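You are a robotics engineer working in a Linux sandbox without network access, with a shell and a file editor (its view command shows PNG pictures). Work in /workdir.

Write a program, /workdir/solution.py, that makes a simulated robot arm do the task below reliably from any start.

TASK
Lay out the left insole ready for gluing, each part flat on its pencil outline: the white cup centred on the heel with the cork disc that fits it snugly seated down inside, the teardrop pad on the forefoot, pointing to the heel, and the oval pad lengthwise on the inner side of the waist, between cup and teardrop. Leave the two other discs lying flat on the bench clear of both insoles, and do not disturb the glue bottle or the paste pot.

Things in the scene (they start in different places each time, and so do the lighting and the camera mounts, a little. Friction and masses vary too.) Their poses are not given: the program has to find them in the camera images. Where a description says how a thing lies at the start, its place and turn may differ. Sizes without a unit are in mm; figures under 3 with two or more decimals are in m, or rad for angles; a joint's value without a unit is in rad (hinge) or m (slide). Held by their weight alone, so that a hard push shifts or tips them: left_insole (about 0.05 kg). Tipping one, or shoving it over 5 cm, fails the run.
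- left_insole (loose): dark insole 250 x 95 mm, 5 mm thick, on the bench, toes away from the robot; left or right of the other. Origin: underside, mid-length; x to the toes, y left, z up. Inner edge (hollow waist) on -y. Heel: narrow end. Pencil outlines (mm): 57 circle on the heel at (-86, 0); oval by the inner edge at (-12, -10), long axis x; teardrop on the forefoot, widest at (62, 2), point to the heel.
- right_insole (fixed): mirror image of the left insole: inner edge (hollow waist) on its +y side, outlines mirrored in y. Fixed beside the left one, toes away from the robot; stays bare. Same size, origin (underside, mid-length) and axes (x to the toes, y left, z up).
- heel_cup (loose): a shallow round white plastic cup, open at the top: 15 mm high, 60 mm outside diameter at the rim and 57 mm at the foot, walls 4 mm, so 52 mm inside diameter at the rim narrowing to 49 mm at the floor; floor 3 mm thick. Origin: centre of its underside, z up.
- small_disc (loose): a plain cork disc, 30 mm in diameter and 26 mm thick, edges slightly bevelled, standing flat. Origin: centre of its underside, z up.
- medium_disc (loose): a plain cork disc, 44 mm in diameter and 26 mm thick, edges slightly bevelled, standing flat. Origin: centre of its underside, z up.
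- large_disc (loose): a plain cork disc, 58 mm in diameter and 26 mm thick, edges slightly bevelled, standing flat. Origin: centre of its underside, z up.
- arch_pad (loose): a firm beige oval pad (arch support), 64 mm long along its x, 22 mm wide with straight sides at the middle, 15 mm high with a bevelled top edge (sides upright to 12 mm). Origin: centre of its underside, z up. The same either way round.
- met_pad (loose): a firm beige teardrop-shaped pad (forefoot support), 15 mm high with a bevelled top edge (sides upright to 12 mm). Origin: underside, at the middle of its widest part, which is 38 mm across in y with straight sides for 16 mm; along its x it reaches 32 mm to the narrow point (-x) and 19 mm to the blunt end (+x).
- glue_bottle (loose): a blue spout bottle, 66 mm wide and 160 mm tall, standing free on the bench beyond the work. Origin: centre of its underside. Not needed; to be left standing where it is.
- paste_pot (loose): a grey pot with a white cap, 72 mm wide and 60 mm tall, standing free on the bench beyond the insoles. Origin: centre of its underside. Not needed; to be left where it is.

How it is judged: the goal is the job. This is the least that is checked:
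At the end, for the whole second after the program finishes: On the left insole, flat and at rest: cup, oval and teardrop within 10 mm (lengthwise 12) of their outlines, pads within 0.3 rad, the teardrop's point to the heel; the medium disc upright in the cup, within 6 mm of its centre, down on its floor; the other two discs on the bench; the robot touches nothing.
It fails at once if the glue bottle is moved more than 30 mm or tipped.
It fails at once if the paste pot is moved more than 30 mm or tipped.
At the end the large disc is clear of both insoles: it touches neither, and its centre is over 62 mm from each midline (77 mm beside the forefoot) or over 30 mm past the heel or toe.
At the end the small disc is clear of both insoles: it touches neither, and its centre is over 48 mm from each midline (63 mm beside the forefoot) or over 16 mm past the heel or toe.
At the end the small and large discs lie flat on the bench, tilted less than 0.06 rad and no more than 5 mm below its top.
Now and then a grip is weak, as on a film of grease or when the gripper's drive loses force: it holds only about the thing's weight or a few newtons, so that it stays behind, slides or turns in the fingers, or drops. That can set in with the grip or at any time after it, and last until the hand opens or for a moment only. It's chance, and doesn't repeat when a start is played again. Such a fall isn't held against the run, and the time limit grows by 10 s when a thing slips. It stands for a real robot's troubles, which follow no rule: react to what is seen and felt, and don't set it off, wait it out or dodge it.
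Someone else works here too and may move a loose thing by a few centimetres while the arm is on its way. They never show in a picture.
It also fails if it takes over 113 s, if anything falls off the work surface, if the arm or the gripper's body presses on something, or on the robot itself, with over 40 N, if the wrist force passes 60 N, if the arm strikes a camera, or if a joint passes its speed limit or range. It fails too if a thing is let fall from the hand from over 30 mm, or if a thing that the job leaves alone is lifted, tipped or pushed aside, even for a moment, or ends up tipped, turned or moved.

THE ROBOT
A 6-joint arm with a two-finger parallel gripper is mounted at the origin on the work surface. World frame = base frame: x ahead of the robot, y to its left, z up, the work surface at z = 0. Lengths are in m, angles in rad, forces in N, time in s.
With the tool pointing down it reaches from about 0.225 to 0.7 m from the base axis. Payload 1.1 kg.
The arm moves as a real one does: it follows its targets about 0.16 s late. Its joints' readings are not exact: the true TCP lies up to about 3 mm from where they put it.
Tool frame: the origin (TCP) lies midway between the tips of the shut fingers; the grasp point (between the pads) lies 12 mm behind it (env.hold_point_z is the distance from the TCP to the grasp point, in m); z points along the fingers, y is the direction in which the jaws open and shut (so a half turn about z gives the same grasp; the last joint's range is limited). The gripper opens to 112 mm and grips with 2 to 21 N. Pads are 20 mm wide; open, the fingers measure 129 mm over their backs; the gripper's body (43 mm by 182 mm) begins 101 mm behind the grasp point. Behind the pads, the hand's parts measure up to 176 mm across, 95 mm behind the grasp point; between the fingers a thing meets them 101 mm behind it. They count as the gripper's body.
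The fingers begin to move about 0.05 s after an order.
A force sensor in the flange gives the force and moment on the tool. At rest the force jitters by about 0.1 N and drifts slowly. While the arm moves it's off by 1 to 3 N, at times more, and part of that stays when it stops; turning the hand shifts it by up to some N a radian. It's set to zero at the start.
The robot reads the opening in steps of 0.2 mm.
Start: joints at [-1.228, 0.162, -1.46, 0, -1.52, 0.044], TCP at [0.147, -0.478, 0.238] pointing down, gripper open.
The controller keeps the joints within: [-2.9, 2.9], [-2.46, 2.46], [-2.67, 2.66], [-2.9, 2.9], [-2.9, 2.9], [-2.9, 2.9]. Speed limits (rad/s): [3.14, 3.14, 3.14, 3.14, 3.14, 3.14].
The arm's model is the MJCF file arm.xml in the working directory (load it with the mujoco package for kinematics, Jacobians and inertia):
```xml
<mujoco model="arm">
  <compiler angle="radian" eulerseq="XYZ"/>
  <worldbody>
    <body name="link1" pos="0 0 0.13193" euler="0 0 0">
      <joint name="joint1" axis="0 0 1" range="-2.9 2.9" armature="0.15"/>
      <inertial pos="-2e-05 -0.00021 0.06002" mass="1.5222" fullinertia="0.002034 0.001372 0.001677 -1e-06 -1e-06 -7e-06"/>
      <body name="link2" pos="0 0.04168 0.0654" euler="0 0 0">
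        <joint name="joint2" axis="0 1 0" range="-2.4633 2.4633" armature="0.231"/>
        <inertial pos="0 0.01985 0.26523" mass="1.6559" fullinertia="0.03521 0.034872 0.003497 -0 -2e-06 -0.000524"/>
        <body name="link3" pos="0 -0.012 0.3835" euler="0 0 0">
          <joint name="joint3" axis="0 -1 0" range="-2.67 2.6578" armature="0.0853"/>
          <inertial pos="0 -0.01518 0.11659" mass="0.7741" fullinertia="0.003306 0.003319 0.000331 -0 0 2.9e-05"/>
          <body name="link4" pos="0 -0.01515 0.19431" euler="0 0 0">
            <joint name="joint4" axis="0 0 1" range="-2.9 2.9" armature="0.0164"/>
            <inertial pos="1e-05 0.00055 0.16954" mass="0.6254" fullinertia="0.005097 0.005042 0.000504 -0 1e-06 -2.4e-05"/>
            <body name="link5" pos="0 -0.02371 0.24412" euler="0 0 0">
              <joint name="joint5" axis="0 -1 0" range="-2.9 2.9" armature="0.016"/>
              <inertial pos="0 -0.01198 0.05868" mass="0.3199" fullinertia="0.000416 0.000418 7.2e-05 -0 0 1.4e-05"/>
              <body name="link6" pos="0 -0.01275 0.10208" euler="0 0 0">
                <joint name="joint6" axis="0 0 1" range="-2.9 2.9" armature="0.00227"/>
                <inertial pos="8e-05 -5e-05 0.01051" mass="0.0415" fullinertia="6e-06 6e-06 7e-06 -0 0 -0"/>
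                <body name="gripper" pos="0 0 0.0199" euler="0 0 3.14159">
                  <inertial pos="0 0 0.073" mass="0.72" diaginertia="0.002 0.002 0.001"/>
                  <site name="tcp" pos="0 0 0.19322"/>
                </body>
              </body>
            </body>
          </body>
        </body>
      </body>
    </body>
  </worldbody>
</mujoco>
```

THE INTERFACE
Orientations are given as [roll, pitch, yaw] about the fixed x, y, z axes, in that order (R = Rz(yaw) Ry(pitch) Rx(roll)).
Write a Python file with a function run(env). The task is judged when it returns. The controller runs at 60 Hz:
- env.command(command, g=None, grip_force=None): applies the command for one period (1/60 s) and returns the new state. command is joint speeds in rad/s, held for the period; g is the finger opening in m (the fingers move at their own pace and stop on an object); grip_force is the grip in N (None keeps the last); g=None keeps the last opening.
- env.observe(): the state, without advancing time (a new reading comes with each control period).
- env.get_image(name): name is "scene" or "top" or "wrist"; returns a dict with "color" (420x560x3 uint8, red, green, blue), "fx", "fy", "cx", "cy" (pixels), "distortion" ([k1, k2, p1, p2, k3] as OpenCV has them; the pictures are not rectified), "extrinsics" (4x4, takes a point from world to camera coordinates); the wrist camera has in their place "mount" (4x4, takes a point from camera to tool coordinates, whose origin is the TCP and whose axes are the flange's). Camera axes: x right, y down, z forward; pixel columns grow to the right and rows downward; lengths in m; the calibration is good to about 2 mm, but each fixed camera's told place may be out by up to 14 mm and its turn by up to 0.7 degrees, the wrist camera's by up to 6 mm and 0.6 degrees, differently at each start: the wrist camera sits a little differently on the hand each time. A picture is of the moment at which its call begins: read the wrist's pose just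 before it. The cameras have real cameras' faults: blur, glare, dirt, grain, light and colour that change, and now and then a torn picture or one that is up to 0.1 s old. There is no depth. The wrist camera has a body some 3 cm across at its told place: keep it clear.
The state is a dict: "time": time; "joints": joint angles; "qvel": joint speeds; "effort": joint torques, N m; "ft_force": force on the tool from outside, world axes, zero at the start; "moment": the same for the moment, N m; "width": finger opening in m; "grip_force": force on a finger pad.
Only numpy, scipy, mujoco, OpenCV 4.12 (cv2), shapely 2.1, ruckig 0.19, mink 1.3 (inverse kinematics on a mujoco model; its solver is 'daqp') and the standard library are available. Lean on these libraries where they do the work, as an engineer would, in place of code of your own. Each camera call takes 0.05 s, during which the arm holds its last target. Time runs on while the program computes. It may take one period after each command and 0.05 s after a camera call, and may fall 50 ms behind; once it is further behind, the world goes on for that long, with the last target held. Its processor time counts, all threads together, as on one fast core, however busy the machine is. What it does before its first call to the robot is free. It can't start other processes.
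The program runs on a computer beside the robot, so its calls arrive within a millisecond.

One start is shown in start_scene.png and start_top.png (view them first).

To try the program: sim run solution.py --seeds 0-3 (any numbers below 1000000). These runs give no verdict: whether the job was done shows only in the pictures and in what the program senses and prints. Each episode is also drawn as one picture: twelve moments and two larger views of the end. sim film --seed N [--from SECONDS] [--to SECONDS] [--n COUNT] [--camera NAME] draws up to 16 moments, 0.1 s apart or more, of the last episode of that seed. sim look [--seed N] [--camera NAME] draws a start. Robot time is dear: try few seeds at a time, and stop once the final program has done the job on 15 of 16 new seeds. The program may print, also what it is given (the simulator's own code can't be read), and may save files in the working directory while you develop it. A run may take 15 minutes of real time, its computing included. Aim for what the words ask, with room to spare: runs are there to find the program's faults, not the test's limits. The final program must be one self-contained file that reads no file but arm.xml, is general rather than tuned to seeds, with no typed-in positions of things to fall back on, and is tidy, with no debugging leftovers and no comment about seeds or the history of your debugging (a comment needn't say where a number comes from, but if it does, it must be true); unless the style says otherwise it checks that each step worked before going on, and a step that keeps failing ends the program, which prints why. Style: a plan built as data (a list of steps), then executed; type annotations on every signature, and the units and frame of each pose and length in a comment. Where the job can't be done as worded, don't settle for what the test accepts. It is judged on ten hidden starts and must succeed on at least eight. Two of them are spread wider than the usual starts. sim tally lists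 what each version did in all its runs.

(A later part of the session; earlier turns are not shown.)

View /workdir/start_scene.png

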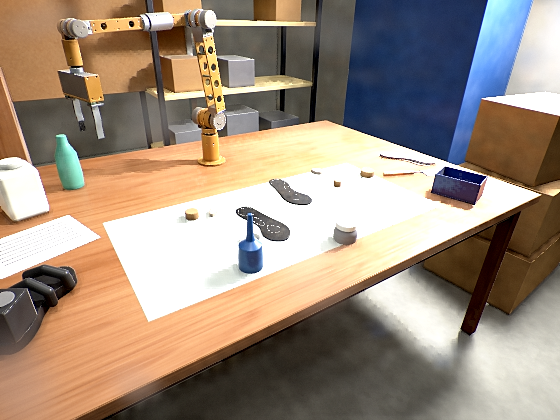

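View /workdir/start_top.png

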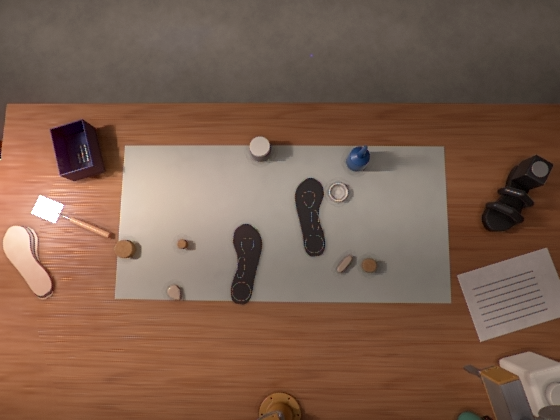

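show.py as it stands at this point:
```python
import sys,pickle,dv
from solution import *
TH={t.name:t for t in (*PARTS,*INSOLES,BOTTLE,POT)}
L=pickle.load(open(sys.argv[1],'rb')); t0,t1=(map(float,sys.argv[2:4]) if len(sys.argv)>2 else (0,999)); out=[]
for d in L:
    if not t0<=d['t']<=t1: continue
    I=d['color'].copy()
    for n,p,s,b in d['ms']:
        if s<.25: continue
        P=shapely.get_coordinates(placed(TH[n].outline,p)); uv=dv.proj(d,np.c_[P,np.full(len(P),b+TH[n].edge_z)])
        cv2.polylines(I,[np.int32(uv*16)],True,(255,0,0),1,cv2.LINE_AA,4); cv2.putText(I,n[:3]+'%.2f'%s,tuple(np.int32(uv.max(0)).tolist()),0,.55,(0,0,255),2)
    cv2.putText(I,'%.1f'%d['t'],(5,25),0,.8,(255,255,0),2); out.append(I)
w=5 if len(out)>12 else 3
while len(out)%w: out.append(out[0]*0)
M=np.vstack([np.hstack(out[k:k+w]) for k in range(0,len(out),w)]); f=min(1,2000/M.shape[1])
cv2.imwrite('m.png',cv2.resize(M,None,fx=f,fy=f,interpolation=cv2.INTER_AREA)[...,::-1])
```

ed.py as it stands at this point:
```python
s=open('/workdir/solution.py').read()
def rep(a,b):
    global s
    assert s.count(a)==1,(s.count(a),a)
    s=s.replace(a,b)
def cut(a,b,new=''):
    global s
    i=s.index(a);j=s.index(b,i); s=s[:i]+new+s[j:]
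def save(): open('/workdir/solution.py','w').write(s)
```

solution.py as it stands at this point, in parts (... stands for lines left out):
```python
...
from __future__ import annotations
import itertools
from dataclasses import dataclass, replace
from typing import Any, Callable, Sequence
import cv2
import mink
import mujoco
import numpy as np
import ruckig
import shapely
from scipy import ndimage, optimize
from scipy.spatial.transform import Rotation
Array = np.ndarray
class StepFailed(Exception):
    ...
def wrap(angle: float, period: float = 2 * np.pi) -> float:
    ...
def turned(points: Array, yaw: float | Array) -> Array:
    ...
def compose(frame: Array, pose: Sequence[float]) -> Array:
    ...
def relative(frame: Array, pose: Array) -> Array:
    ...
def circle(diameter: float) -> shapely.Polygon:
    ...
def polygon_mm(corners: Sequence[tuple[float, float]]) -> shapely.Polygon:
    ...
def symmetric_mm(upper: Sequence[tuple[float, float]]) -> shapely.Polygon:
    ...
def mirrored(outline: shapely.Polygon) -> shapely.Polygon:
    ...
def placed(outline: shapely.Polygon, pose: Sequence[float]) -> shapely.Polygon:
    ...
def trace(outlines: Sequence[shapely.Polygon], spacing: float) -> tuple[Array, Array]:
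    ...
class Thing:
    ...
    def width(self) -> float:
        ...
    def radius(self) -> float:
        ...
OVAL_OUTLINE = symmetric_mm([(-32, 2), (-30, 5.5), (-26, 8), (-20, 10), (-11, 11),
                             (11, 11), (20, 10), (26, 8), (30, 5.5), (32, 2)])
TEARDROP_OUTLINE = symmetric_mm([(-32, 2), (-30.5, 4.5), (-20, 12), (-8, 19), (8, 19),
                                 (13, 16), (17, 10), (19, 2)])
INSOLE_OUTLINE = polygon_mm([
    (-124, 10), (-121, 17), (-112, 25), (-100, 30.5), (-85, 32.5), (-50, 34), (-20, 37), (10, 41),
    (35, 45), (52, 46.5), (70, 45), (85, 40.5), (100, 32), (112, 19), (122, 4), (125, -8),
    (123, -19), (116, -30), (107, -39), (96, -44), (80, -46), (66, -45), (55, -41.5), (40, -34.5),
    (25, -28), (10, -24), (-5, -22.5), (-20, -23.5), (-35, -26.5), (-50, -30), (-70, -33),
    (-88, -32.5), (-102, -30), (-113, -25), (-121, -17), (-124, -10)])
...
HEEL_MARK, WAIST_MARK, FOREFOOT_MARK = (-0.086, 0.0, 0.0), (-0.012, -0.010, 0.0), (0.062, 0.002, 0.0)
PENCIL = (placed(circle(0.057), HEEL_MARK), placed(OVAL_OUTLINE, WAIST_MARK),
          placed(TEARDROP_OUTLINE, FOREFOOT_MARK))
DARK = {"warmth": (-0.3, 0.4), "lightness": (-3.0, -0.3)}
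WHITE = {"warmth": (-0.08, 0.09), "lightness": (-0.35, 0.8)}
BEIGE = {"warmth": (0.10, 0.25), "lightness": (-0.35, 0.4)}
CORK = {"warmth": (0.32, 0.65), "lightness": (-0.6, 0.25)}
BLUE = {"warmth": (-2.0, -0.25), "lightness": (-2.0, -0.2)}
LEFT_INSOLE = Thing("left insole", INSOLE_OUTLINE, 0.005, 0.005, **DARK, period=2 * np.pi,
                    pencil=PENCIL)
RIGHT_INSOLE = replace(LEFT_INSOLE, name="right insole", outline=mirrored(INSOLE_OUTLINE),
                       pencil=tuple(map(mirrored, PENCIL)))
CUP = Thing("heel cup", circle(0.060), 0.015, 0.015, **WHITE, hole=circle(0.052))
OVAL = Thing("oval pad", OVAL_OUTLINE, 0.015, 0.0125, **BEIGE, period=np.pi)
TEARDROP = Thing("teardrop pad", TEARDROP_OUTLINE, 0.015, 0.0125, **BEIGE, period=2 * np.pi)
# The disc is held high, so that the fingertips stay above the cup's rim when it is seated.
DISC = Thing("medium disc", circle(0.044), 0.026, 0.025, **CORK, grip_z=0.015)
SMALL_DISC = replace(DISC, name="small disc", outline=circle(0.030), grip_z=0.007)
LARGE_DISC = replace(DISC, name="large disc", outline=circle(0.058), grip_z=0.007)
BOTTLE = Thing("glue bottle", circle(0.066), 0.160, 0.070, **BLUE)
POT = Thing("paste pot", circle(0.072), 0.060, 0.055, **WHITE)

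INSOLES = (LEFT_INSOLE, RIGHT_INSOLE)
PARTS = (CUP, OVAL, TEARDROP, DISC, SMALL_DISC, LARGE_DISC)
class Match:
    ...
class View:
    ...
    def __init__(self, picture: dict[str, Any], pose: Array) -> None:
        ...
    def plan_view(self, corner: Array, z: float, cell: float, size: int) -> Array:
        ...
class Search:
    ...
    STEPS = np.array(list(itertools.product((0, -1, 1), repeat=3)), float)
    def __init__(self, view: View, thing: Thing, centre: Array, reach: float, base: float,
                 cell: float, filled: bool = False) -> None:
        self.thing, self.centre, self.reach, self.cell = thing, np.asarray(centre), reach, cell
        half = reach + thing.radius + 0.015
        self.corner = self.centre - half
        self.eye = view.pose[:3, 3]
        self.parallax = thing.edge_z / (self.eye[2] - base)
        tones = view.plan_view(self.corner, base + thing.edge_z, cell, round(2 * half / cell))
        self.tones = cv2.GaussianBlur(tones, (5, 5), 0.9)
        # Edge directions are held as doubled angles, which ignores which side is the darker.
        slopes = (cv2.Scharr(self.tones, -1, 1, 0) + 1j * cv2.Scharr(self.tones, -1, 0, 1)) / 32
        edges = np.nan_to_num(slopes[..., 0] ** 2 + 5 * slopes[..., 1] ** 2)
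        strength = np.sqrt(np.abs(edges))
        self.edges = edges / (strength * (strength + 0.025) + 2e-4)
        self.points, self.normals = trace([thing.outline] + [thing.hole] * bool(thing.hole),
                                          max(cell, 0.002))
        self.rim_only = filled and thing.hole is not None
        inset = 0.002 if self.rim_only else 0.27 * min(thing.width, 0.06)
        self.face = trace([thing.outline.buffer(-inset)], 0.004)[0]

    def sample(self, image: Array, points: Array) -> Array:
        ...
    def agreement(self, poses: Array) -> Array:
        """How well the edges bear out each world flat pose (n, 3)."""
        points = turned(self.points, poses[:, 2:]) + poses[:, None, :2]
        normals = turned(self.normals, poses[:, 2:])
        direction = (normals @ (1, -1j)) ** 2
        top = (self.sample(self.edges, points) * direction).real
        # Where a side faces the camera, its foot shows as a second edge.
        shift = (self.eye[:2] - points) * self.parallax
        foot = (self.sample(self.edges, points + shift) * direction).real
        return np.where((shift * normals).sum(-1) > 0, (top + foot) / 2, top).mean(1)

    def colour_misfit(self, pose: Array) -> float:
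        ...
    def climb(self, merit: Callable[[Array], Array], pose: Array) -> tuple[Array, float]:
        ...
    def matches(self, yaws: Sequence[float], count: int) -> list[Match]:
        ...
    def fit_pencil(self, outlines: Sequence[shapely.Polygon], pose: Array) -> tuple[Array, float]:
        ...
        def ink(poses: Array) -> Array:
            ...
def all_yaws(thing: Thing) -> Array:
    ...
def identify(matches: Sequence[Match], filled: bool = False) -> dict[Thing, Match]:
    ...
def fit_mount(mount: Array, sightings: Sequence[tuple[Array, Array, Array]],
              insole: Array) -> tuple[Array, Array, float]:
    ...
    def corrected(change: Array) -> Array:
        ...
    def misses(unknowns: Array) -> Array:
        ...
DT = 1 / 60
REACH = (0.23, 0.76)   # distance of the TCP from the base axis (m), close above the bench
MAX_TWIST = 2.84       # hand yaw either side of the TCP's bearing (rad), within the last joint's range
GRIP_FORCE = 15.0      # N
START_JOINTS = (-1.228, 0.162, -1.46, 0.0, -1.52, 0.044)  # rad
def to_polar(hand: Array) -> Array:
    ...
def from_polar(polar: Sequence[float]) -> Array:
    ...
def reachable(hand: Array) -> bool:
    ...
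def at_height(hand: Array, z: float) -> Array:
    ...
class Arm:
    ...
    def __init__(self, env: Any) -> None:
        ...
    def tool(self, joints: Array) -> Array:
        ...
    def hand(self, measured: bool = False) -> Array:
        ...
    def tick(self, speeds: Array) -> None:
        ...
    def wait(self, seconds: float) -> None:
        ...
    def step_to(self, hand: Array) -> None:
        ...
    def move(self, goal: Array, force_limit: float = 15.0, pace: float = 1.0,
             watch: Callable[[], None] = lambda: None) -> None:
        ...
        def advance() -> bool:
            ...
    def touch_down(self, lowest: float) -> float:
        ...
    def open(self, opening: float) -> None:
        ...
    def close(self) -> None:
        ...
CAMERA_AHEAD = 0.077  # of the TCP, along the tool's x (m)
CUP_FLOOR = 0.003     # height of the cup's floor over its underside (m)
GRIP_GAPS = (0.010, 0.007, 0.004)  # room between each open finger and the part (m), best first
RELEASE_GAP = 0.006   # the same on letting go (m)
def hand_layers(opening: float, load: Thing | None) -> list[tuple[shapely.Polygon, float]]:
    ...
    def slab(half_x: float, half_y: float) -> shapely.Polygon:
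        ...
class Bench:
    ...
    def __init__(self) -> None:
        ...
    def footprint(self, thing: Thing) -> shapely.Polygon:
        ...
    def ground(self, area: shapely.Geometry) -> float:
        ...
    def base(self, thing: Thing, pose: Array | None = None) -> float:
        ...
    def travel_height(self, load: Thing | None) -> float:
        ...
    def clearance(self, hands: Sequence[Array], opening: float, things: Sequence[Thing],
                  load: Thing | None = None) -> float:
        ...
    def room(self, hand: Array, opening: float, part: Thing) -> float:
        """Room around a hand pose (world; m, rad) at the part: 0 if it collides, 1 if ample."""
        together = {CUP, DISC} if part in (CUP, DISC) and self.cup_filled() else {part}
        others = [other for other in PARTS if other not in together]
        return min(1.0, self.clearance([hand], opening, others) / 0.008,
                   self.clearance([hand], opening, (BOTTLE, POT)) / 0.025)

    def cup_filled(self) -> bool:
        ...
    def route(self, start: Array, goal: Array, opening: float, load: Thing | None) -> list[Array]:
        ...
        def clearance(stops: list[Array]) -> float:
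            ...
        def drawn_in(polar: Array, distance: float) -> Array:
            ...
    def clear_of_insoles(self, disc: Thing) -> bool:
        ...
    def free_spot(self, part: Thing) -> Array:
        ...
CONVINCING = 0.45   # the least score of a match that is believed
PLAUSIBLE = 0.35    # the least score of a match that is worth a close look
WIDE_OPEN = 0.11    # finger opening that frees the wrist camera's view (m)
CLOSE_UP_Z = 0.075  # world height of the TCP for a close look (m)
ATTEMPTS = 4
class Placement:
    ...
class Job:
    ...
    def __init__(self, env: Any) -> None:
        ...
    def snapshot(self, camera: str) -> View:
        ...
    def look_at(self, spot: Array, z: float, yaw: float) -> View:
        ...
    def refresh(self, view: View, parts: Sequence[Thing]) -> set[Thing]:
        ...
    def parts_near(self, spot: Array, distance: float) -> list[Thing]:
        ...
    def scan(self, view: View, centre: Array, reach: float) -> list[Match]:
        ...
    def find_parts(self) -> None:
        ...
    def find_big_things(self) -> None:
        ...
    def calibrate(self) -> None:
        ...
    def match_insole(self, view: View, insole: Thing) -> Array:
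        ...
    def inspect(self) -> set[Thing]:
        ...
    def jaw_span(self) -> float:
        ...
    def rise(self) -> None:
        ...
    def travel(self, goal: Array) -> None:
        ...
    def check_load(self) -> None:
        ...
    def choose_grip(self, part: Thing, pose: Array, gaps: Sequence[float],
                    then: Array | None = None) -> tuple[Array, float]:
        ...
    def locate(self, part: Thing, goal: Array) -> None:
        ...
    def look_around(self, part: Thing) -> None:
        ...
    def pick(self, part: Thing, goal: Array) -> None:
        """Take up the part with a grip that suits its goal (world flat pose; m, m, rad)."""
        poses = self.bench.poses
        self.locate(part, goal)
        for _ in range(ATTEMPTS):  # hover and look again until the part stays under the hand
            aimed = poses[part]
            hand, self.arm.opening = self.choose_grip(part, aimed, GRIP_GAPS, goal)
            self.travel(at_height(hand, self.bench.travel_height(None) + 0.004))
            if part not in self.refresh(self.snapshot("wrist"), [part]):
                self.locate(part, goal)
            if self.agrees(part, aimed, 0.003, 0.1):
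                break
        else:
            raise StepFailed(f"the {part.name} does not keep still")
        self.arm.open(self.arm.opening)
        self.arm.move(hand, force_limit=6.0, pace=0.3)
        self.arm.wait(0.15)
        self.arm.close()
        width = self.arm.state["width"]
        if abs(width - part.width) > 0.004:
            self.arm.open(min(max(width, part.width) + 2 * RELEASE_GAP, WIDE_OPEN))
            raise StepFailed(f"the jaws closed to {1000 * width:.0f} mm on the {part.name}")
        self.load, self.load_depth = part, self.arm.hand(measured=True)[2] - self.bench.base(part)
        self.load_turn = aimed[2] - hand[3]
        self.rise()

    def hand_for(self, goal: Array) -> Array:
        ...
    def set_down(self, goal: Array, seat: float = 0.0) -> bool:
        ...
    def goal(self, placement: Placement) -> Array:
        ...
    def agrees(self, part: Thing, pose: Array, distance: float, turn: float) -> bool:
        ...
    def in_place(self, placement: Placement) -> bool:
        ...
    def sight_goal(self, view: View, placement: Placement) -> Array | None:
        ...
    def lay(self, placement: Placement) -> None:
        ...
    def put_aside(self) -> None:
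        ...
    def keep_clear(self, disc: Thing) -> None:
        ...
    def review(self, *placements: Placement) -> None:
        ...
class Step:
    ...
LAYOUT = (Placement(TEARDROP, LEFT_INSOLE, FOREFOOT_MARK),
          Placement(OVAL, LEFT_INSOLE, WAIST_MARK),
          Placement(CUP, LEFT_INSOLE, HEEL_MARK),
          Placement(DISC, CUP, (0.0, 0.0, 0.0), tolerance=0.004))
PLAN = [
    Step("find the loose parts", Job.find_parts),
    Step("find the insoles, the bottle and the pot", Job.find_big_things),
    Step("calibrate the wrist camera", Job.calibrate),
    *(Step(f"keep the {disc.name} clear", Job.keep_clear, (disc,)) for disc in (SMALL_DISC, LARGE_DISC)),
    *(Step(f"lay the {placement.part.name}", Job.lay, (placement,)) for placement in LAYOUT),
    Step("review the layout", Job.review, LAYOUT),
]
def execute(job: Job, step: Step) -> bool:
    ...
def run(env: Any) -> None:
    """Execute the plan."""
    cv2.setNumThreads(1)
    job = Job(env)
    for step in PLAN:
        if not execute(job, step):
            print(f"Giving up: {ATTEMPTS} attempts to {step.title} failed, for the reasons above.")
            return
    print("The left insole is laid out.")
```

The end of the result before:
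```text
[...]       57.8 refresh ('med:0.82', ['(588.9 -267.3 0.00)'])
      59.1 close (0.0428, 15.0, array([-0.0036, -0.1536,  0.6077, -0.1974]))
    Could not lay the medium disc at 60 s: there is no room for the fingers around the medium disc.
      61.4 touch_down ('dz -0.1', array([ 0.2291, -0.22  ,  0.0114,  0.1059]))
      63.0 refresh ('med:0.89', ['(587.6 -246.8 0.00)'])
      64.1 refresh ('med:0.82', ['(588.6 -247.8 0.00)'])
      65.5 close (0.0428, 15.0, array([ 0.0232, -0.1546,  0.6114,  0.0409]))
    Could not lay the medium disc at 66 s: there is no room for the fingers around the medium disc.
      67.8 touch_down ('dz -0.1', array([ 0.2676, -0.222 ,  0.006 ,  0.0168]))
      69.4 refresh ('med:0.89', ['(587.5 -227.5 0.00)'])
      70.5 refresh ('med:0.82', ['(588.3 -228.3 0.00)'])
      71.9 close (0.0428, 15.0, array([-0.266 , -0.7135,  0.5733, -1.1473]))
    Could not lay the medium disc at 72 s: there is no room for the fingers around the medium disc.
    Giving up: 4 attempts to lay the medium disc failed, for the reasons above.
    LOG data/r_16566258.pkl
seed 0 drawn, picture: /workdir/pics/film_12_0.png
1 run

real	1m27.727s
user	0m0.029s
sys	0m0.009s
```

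```bash
cd /workdir; python show.py data/r_16566258.pkl 36 52
```

View /workdir/m.png

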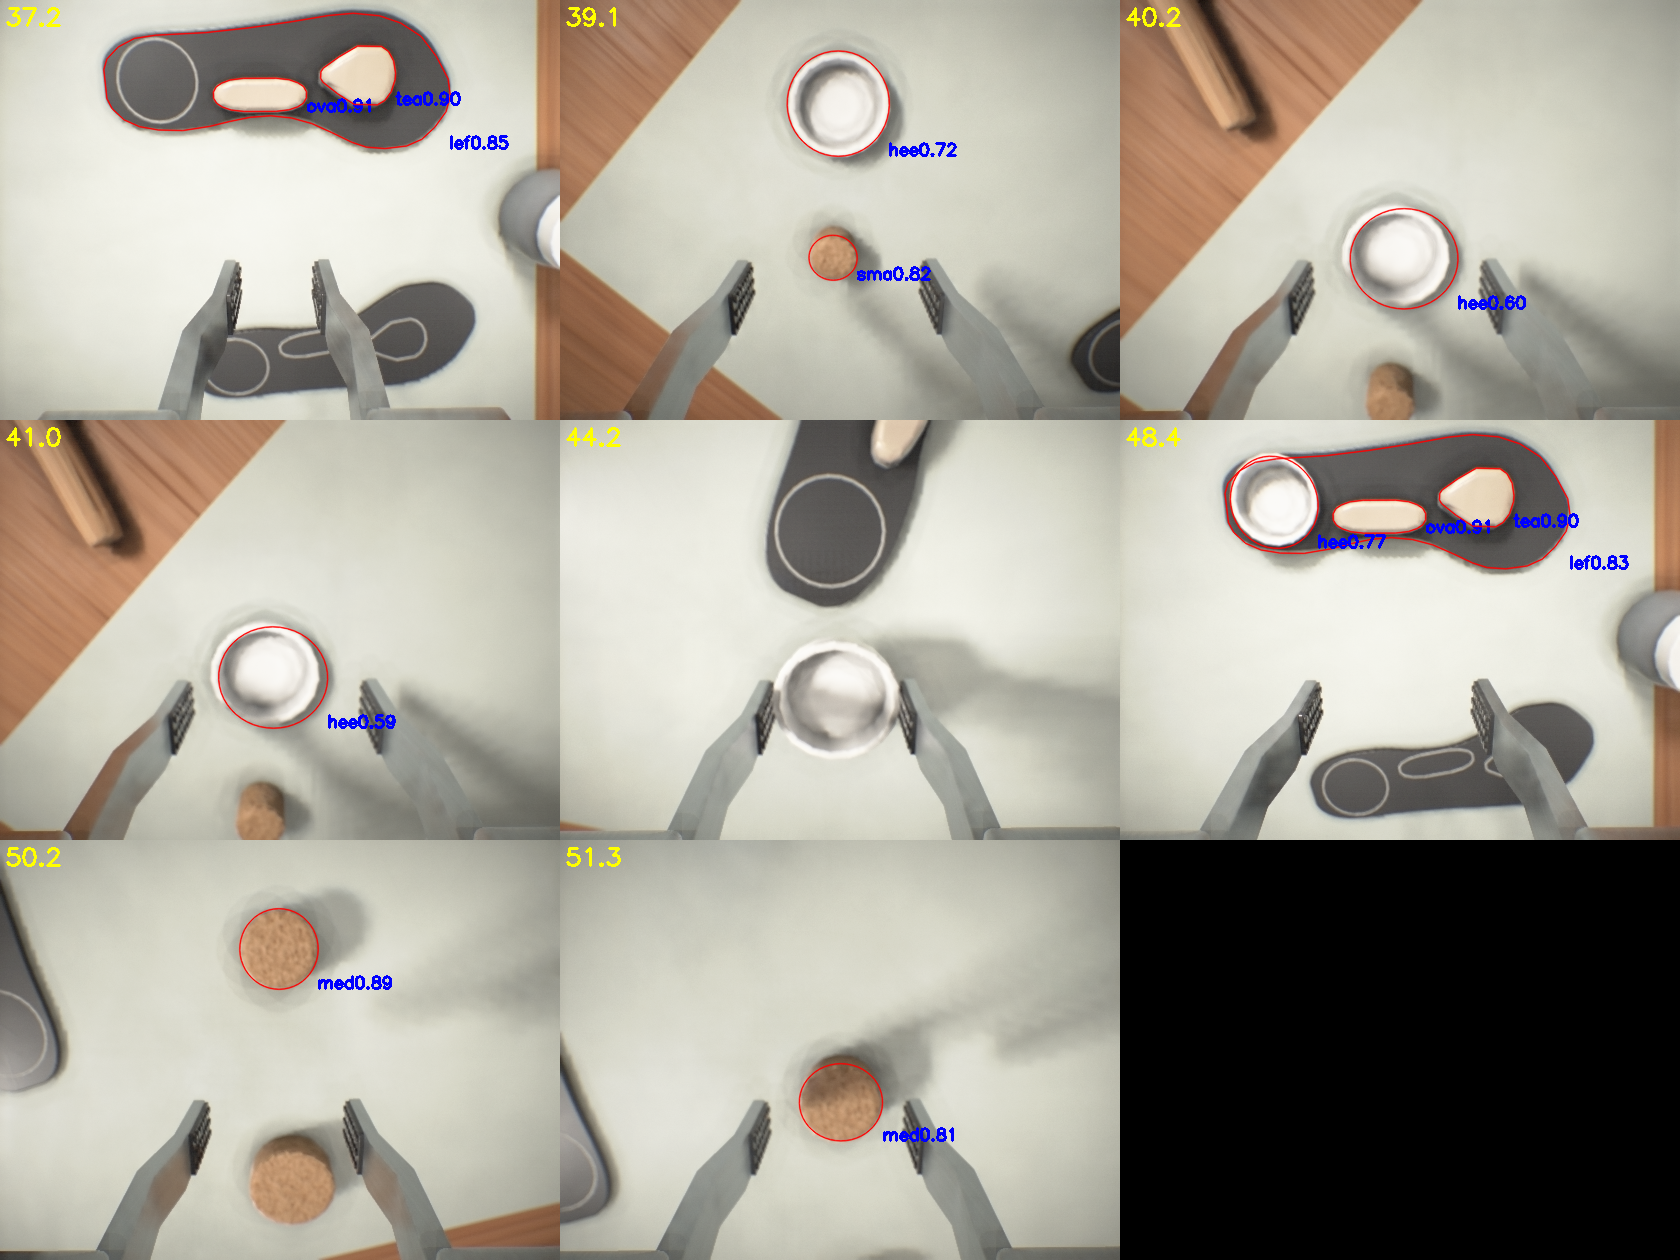

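```bash
cd /workdir; python - <<'E'
from ed import *
cut("        self.points, self.normals = trace([thing.outline] +","        self.rim_only =",'''        self.brightening = np.nan_to_num(slopes[..., 0])
        self.brightening /= np.abs(self.brightening) + 0.01
        self.points, self.normals = trace([thing.outline], max(cell, 0.002))
        if thing.hole:
            points, normals = trace([thing.hole], max(cell, 0.002))
            self.points = np.vstack([self.points, points])
            self.normals = np.vstack([self.normals, -normals])
''')
rep('''        # Where a side faces''','''        if self.thing.hole:  # a rim is brighter than what lies on either side of it
            darkening = -(self.sample(self.brightening, points) * (normals @ (1, -1j))).real
            return (0.4 * top + 0.6 * darkening).mean(1)
        # Where a side faces''')
rep('''        together = {CUP, DISC} if part in (CUP, DISC) and self.cup_filled() else {part}
        others = [other for other in PARTS if other not in together]
''','''        mate = {CUP: DISC, DISC: CUP}.get(part)
        nested = mate and np.linalg.norm(self.poses[mate][:2] - hand[:2]) < CUP.radius
        others = [other for other in PARTS if other is not part and not (nested and other is mate)]
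''')
cut("        self.locate(part, goal)\n        for _","        else:\n            raise StepFailed(f\"the {part.name} does not keep",'''        for _ in range(ATTEMPTS):  # a last look from the hover shows whether it has been moved
            self.locate(part, goal)
            aimed = poses[part]
            hand, self.arm.opening = self.choose_grip(part, aimed, GRIP_GAPS, goal)
            self.travel(at_height(hand, self.bench.travel_height(None) + 0.004))
            if self.refresh(self.snapshot("wrist"), [part]) and self.agrees(part, aimed, 0.005, 0.15):
                break
''')
rep('''for the reasons above.")
''','''for the reasons above.")
            execute(job, Step("empty the hand", Job.rise))
''')
rep("grip_z=0.015)","grip_z=0.015)")
save()
E
cat > t5.py <<'E'
from solution import *
import pickle,sys
np.set_printoptions(precision=1,suppress=True)
for f in sys.argv[1:]:
  for d in pickle.load(open(f,'rb')):
    for n,p,s,b in d['ms']:
      if n==CUP.name:
        m=Search(View(d,np.linalg.inv(d['extrinsics'])),CUP,p[:2],.06,b,.001 if d['t']>10 else .002).matches([0],2)[0]; print(round(d['t'],1),p*1e3,round(s,2),m.pose*1e3,round(m.score,2))
E
python t5.py data/r_16566258.pkl;  cat solution.py dbg_tail.py > dev.py; time sim run dev.py --seeds 1-4
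```

```text
1.4 [ 548.3 -436.2    0. ] 0.41 [ 554.3 -448.7    0. ] 0.07
3.5 [562.7 -75.3   0. ] 0.25 [562.7 -75.8   0. ] 0.31
5.6 [528.2 427.3   0. ] 0.56 [524.7 447.3   0. ] 0.49
7.7 [527.8 440.7   0. ] 0.64 [528.3 443.7   0. ] 0.62
39.1 [532.  444.2   0. ] 0.72 [532.  444.2   0. ] 0.81
40.2 [535.  438.7   0. ] 0.6 [533. 444.   0.] 0.66
41.0 [534.5 438.5   0. ] 0.59 [533. 444.   0.] 0.68
48.4 [559.2 164.7   0. ] 0.77 [559.5 166.9   0. ] 0.83
seed 1: ran (25.96 s, 3.19 s of it while the program computed)
  peaks (forces smoothed over 0.04 s; joint_speed as a share of its limit): {'wrist_N': 1.77, 'joint_speed': 0.73}
  printed:
       1.4 scan hee:0.64 ova:0.31 tea:0.45 med:0.89 sma:0.62 lar:0.73
       3.6 scan hee:0.76 ova:0.22 tea:0.45 med:0.84 sma:0.57 lar:0.63
       5.7 scan hee:0.17 ova:0.75 tea:0.76 med:0.54 sma:0.80 lar:0.18
       7.8 scan hee:0.19 ova:0.74 tea:0.75 med:0.30 sma:0.32 lar:0.23
    Could not calibrate the wrist camera at 14 s: the right insole is not where it was.
    Could not calibrate the wrist camera at 18 s: the right insole is not where it was.
    Could not calibrate the wrist camera at 21 s: the right insole is not where it was.
    Could not calibrate the wrist camera at 24 s: the right insole is not where it was.
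    Giving up: 4 attempts to calibrate the wrist camera failed, for the reasons above.
    LOG data/r_16653648.pkl
seed 2: ran (63.23 s, 4.31 s of it while the program computed)
  peaks (forces smoothed over 0.04 s; joint_speed as a share of its limit): {'wrist_N': 5.71, 'joint_speed': 0.75}; upsets: ['heel_cup was moved 19 mm at 39.4 s']
  printed:
       1.4 scan hee:0.71 ova:0.46 tea:0.45 med:0.86 sma:0.83 lar:0.54
       3.6 scan hee:0.79 ova:0.45 tea:0.40 med:0.87 sma:0.54 lar:0.76
       5.7 scan hee:0.20 ova:0.77 tea:0.73 med:0.49 sma:0.35 lar:0.90
       7.9 scan hee:0.07 ova:0.77 tea:0.76 med:0.34 sma:0.26 lar:0.81
      16.4 mount 9 [ 3.707   0.1441 -0.3075] [0.2344 0.0728 0.1112] (-9.7 0.9 0.00) miss 0.09
      18.2 refresh ('ova:0.78 tea:0.80', ['(489.6 195.4 2.15)', '(443.9 262.6 0.46)'])
      19.5 refresh ('tea:0.78', ['(444.1 262.8 0.50)'])
      20.9 close (0.0378, 15.0, array([0.0235, 0.1578, 0.4831, 0.2839]))
      22.9 sight_goal (-1.4 -0.8 0.01)
      25.4 touch_down ('dz -4.3', array([ 0.6421, -0.2957, -0.0299,  0.4744]))
      27.6 refresh ('lef:0.79 tea:0.89', ['(617.5 -47.7 6.11)'])
      27.6 inspect [('tear', '(0.7 2.4 -0.01)')]
      29.3 refresh ('ova:0.79 lar:0.70', ['(489.2 195.3 2.18)', '(566.4 149.0 0.00)'])
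      30.4 refresh ('ova:0.77', ['(488.7 195.5 2.17)'])
      31.8 close (0.0219, 15.0, array([ 0.1992, -0.0088,  0.5002, -0.1167]))
      33.9 sight_goal (0.2 1.8 0.00)
      36.1 touch_down ('dz -0.0', array([ 0.2517, -0.1473,  0.0001, -0.1164]))
      38.3 refresh ('lef:0.81 ova:0.89 tea:0.89', ['(542.1 -47.5 2.97)', '(617.7 -47.7 6.11)'])
      38.3 inspect [('tear', '(0.7 2.1 -0.01)'), ('oval', '(0.1 2.0 3.13)')]
      40.1 refresh ('hee:0.85', ['(596.2 -420.5 0.00)'])
      41.3 refresh ('hee:0.78', ['(596.9 -420.5 0.00)'])
      42.8 close (0.0578, 15.0, array([-0.0214, -0.3539,  0.6475,  0.3312]))
      44.9 sight_goal (0.2 1.2 -0.01)
      47.4 touch_down ('dz -4.7', array([ 1.1524, -0.0273, -0.0106, -2.5549]))
      49.5 refresh ('lef:0.79 hee:0.86 ova:0.89 tea:0.88', ['(471.9 -30.7 0.00)', '(542.3 -50.8 3.00)', '(617.4 -48.8 6.13)'])
      49.5 inspect [('tear', '(-0.4 1.2 -0.03)'), ('oval', '(-0.8 2.4 3.12)'), ('heel', '(1.0 4.2 0.12)')]
      51.5 refresh ('med:0.87 sma:0.49', ['(509.7 -271.0 0.00)', '(382.0 -246.0 0.00)'])
      52.6 refresh ('med:0.81', ['(510.9 -271.5 0.00)'])
      53.9 close (0.0428, 15.0, array([-0.0351, -0.1314,  0.5642,  0.0544]))
      55.7 refresh ('hee:0.86', ['(471.7 -30.7 0.00)'])
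      55.7 sight_goal (0.0 0.0 0.00)
      58.6 touch_down ('dz -0.2', array([ 0.1245,  0.1713, -0.0227,  0.5338]))
      60.7 refresh ('lef:0.80 hee:0.86 ova:0.89 tea:0.89 med:0.81', ['(471.7 -30.9 0.00)', '(542.3 -50.8 3.01)', '(617.6 -48.6 6.14)', '(473.4 -30.7 0.00)'])
      60.7 inspect [('tear', '(0.5 1.7 -0.02)'), ('oval', '(0.0 2.1 3.13)'), ('heel', '(1.5 3.0 0.13)'), ('medi', '(1.7 0.3 0.00)')]
      61.6 refresh ('lef:0.79 hee:0.86 ova:0.89 tea:0.89 med:0.79', ['(471.7 -30.9 0.00)', '(542.5 -50.9 3.01)', '(617.5 -48.7 6.14)', '(473.4 -30.7 0.00)'])
      61.6 inspect [('tear', '(0.1 1.9 -0.02)'), ('oval', '(-0.1 2.3 3.13)'), ('heel', '(1.2 3.3 0.13)'), ('medi', '(1.7 0.3 0.00)')]
    The left insole is laid out.
    LOG data/r_16705272.pkl
seed 3: ran (62.43 s, 3.98 s of it while the program computed)
  peaks (forces smoothed over 0.04 s; joint_speed as a share of its limit): {'wrist_N': 4.61, 'joint_speed': 0.75}; upsets: ['heel_cup was moved 25 mm at 21.8 s']
  printed:
       1.4 scan hee:0.68 ova:0.28 tea:0.43 med:0.57 sma:0.82 lar:0.89
       3.5 scan hee:0.73 ova:0.45 tea:0.46 med:0.53 sma:0.84 lar:0.86
       5.7 scan hee:0.12 ova:0.76 tea:0.75 med:0.32 sma:0.21 lar:0.26
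       7.7 scan hee:0.04 ova:0.33 tea:0.77 med:0.90 sma:0.53 lar:0.62
      15.8 mount 9 [-1.1298  1.1635  2.8943] [-0.0324  0.1892  0.0012] (-0.6 12.1 0.01) miss 0.14
      17.6 refresh ('ova:0.64 tea:0.79', ['(433.6 157.6 1.60)', '(496.4 225.4 0.42)'])
      18.9 refresh ('tea:0.77', ['(496.6 224.8 0.44)'])
      20.4 close (0.0378, 15.0, array([ 0.0957, -0.0165,  0.5536, -0.1141]))
      22.5 sight_goal (1.2 -0.7 0.01)
      24.4 touch_down ('dz 5.2', array([ 0.6796, -0.0796, -0.3155, -0.1086]))
      26.5 refresh ('lef:0.81 tea:0.90', ['(530.0 -149.7 0.03)'])
      26.5 inspect [('tear', '(1.2 -0.5 -0.02)')]
      28.3 refresh ('ova:0.79', ['(432.7 157.1 1.64)'])
      29.4 refresh ('ova:0.77', ['(432.2 157.3 1.64)'])
      30.9 close (0.0219, 15.0, array([0.1424, 0.1859, 0.4038, 0.2675]))
      33.1 sight_goal (0.9 0.1 -0.01)
      35.3 touch_down ('dz 0.0', array([ 0.0922, -0.12  ,  0.0122,  0.0865]))
      37.4 refresh ('lef:0.81 ova:0.90 tea:0.91', ['(456.2 -164.4 0.02)', '(529.6 -149.7 0.02)'])
      37.4 inspect [('tear', '(0.2 2.8 -0.02)'), ('oval', '(0.3 2.4 -0.01)')]
      39.4 refresh ('hee:0.85 sma:-0.98', ['(384.7 -311.8 0.00)', '(516.7 -291.3 0.00)'])
      40.4 refresh ('hee:0.78', ['(384.9 -312.3 0.00)'])
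      41.9 close (0.0588, 15.0, array([ 0.0354, -0.0986,  0.4896, -0.0604]))
      43.5 sight_goal (0.1 2.0 0.01)
      45.7 touch_down ('dz -0.2', array([ 0.0441, -0.026 , -0.0363,  0.3166]))
      47.8 refresh ('lef:0.84 hee:0.89 ova:0.89 tea:0.90', ['(383.0 -157.1 0.00)', '(456.9 -164.2 0.04)', '(529.8 -149.8 0.02)'])
      47.8 inspect [('tear', '(-1.9 0.3 -0.02)'), ('oval', '(-1.4 1.0 -0.00)'), ('heel', '(-0.9 1.3 -0.04)')]
      50.0 refresh ('med:0.90', ['(464.0 473.5 0.00)'])
      51.1 refresh ('med:0.86', ['(464.8 473.5 0.00)'])
      52.5 close (0.0428, 15.0, array([ 0.1218,  0.0353,  0.5779, -0.1893]))
      55.0 refresh ('hee:0.88', ['(382.5 -157.1 0.00)'])
      55.0 sight_goal (0.0 0.0 0.00)
      57.9 touch_down ('dz -0.4', array([ 0.0603, -0.0892, -0.0243,  0.1397]))
      59.8 refresh ('lef:0.82 hee:0.89 ova:0.89 tea:0.91 med:0.86', ['(382.7 -157.4 0.00)', '(456.8 -164.0 0.04)', '(530.0 -149.6 0.03)', '(384.2 -157.1 0.00)'])
      59.8 inspect [('tear', '(0.0 -1.4 -0.03)'), ('oval', '(0.1 0.6 -0.02)'), ('heel', '(0.5 1.6 -0.06)'), ('medi', '(1.5 0.3 0.00)')]
      60.8 refresh ('lef:0.81 hee:0.90 ova:0.89 tea:0.90 med:0.86', ['(382.5 -157.4 0.00)', '(456.8 -164.1 0.03)', '(530.0 -149.7 0.03)', '(384.2 -156.6 0.00)'])
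      60.8 inspect [('tear', '(-0.3 -1.4 -0.03)'), ('oval', '(-0.2 0.9 -0.03)'), ('heel', '(0.1 2.3 -0.06)'), ('medi', '(1.7 0.8 0.00)')]
    The left insole is laid out.
    LOG data/r_16699432.pkl
seed 4: ran (62.73 s, 4.25 s of it while the program computed)
  peaks (forces smoothed over 0.04 s; joint_speed as a share of its limit): {'wrist_N': 3.77, 'joint_speed': 0.74}
  printed:
       1.4 scan hee:0.66 ova:0.37 tea:0.66 med:0.26 sma:0.39 lar:0.31
       3.6 scan hee:0.73 ova:0.75 tea:0.77 med:0.34 sma:0.20 lar:0.09
       5.6 scan hee:-0.03 ova:0.33 tea:0.76 med:0.86 sma:0.84 lar:0.88
       7.8 scan hee:0.16 ova:0.24 tea:0.40 med:0.88 sma:0.83 lar:0.84
      15.9 mount 9 [-1.6204  1.9959 -3.6676] [0.1278 0.1231 0.0892] (11.3 2.4 0.02) miss 0.10
      18.2 refresh ('ova:0.71 tea:0.81', ['(429.1 -177.4 1.22)', '(514.6 -147.6 1.17)'])
      19.4 refresh ('tea:0.78', ['(515.5 -147.7 1.16)'])
      20.9 close (0.0378, 15.0, array([ 0.1322, -0.1476,  0.4902, -0.0134]))
      23.0 sight_goal (-2.5 -0.1 0.00)
      25.2 touch_down ('dz 0.2', array([ 0.1878,  0.0928, -0.0163,  0.1986]))
      27.3 refresh ('lef:0.85 tea:0.91 sma:-0.88 lar:-0.88', ['(667.8 162.9 6.12)', '(548.2 275.3 0.00)', '(647.2 281.3 0.00)'])
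      27.3 inspect [('tear', '(-0.7 2.1 -0.03)')]
      29.2 refresh ('ova:0.79', ['(428.7 -176.9 1.23)'])
      30.4 refresh ('ova:0.78', ['(429.7 -177.0 1.23)'])
      31.8 close (0.0219, 15.0, array([ 0.1591, -0.1456,  0.4169, -0.035 ]))
      34.0 sight_goal (0.2 2.0 -0.00)
      36.1 touch_down ('dz 0.2', array([ 0.16  , -0.0203, -0.0071,  0.1359]))
      38.3 refresh ('lef:0.83 ova:0.91 tea:0.92 sma:-0.88 lar:-0.89', ['(593.2 161.0 3.01)', '(668.0 162.8 6.11)', '(548.2 275.3 0.00)', '(647.2 281.3 0.00)'])
      38.3 inspect [('tear', '(-0.9 3.5 -0.02)'), ('oval', '(-0.6 2.7 -3.13)')]
      40.3 refresh ('hee:0.84', ['(508.7 -332.5 0.00)'])
      41.4 refresh ('hee:0.76', ['(508.9 -333.5 0.00)'])
      42.8 close (0.0595, 15.0, array([-0.0706, -0.1741,  0.5649, -0.358 ]))
      45.1 sight_goal (0.2 2.6 0.01)
      47.4 touch_down ('dz -0.1', array([0.22  , 0.1049, 0.0064, 0.0709]))
      49.4 refresh ('lef:0.77 hee:0.88 ova:0.91 tea:0.91 sma:-0.88 lar:-0.89', ['(523.0 181.4 0.00)', '(593.4 161.0 3.01)', '(667.9 162.8 6.13)', '(548.2 275.3 0.00)', '(647.2 281.3 0.00)'])
      49.4 inspect [('tear', '(-2.4 4.8 -0.01)'), ('oval', '(-1.8 3.7 -3.12)'), ('heel', '(-0.5 3.2 0.15)')]
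      51.2 refresh ('med:0.89 sma:0.63', ['(438.5 326.7 0.00)', '(545.4 276.3 0.00)'])
      52.3 refresh ('med:0.86', ['(439.8 326.7 0.00)'])
      53.6 close (0.0426, 15.0, array([-0.0381,  0.0627,  0.532 ,  0.2741]))
      55.3 refresh ('hee:0.87', ['(523.3 182.4 0.00)'])
      55.3 sight_goal (0.0 0.0 0.00)
      58.2 touch_down ('dz -0.0', array([ 0.1021, -0.0744, -0.0546, -0.062 ]))
      60.1 refresh ('lef:0.78 hee:0.88 ova:0.91 tea:0.91 med:0.85 sma:-0.88 lar:-0.89', ['(523.3 181.1 0.00)', '(593.3 161.2 3.00)', '(667.9 162.7 6.10)', '(524.5 181.4 0.00)', '(545.4 276.3 0.00)', '(647.2 281.3 0.00)'])
      60.1 inspect [('tear', '(-1.6 4.1 -0.03)'), ('oval', '(-1.0 3.2 -3.13)'), ('heel', '(0.7 2.4 0.15)'), ('medi', '(1.2 0.2 0.00)')]
      61.0 refresh ('lef:0.80 hee:0.89 ova:0.91 tea:0.92 med:0.85 sma:-0.88 lar:-0.89', ['(523.3 181.1 0.00)', '(593.3 160.8 3.00)', '(667.8 162.9 6.13)', '(524.8 181.4 0.00)', '(545.4 276.3 0.00)', '(647.2 281.3 0.00)'])
      61.0 inspect [('tear', '(-1.9 4.2 -0.01)'), ('oval', '(-1.4 3.2 -3.13)'), ('heel', '(0.4 2.9 0.15)'), ('medi', '(1.5 0.2 0.00)')]
    The left insole is laid out.
    LOG data/r_16698168.pkl
seed 1 drawn, picture: /workdir/pics/film_16_1.png
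seed 2 drawn, picture: /workdir/pics/film_16_2.png
seed 3 drawn, picture: /workdir/pics/film_16_3.png
seed 4 drawn, picture: /workdir/pics/film_16_4.png
4 run

real	1m26.138s
user	0m0.034s
sys	0m0.000s
```

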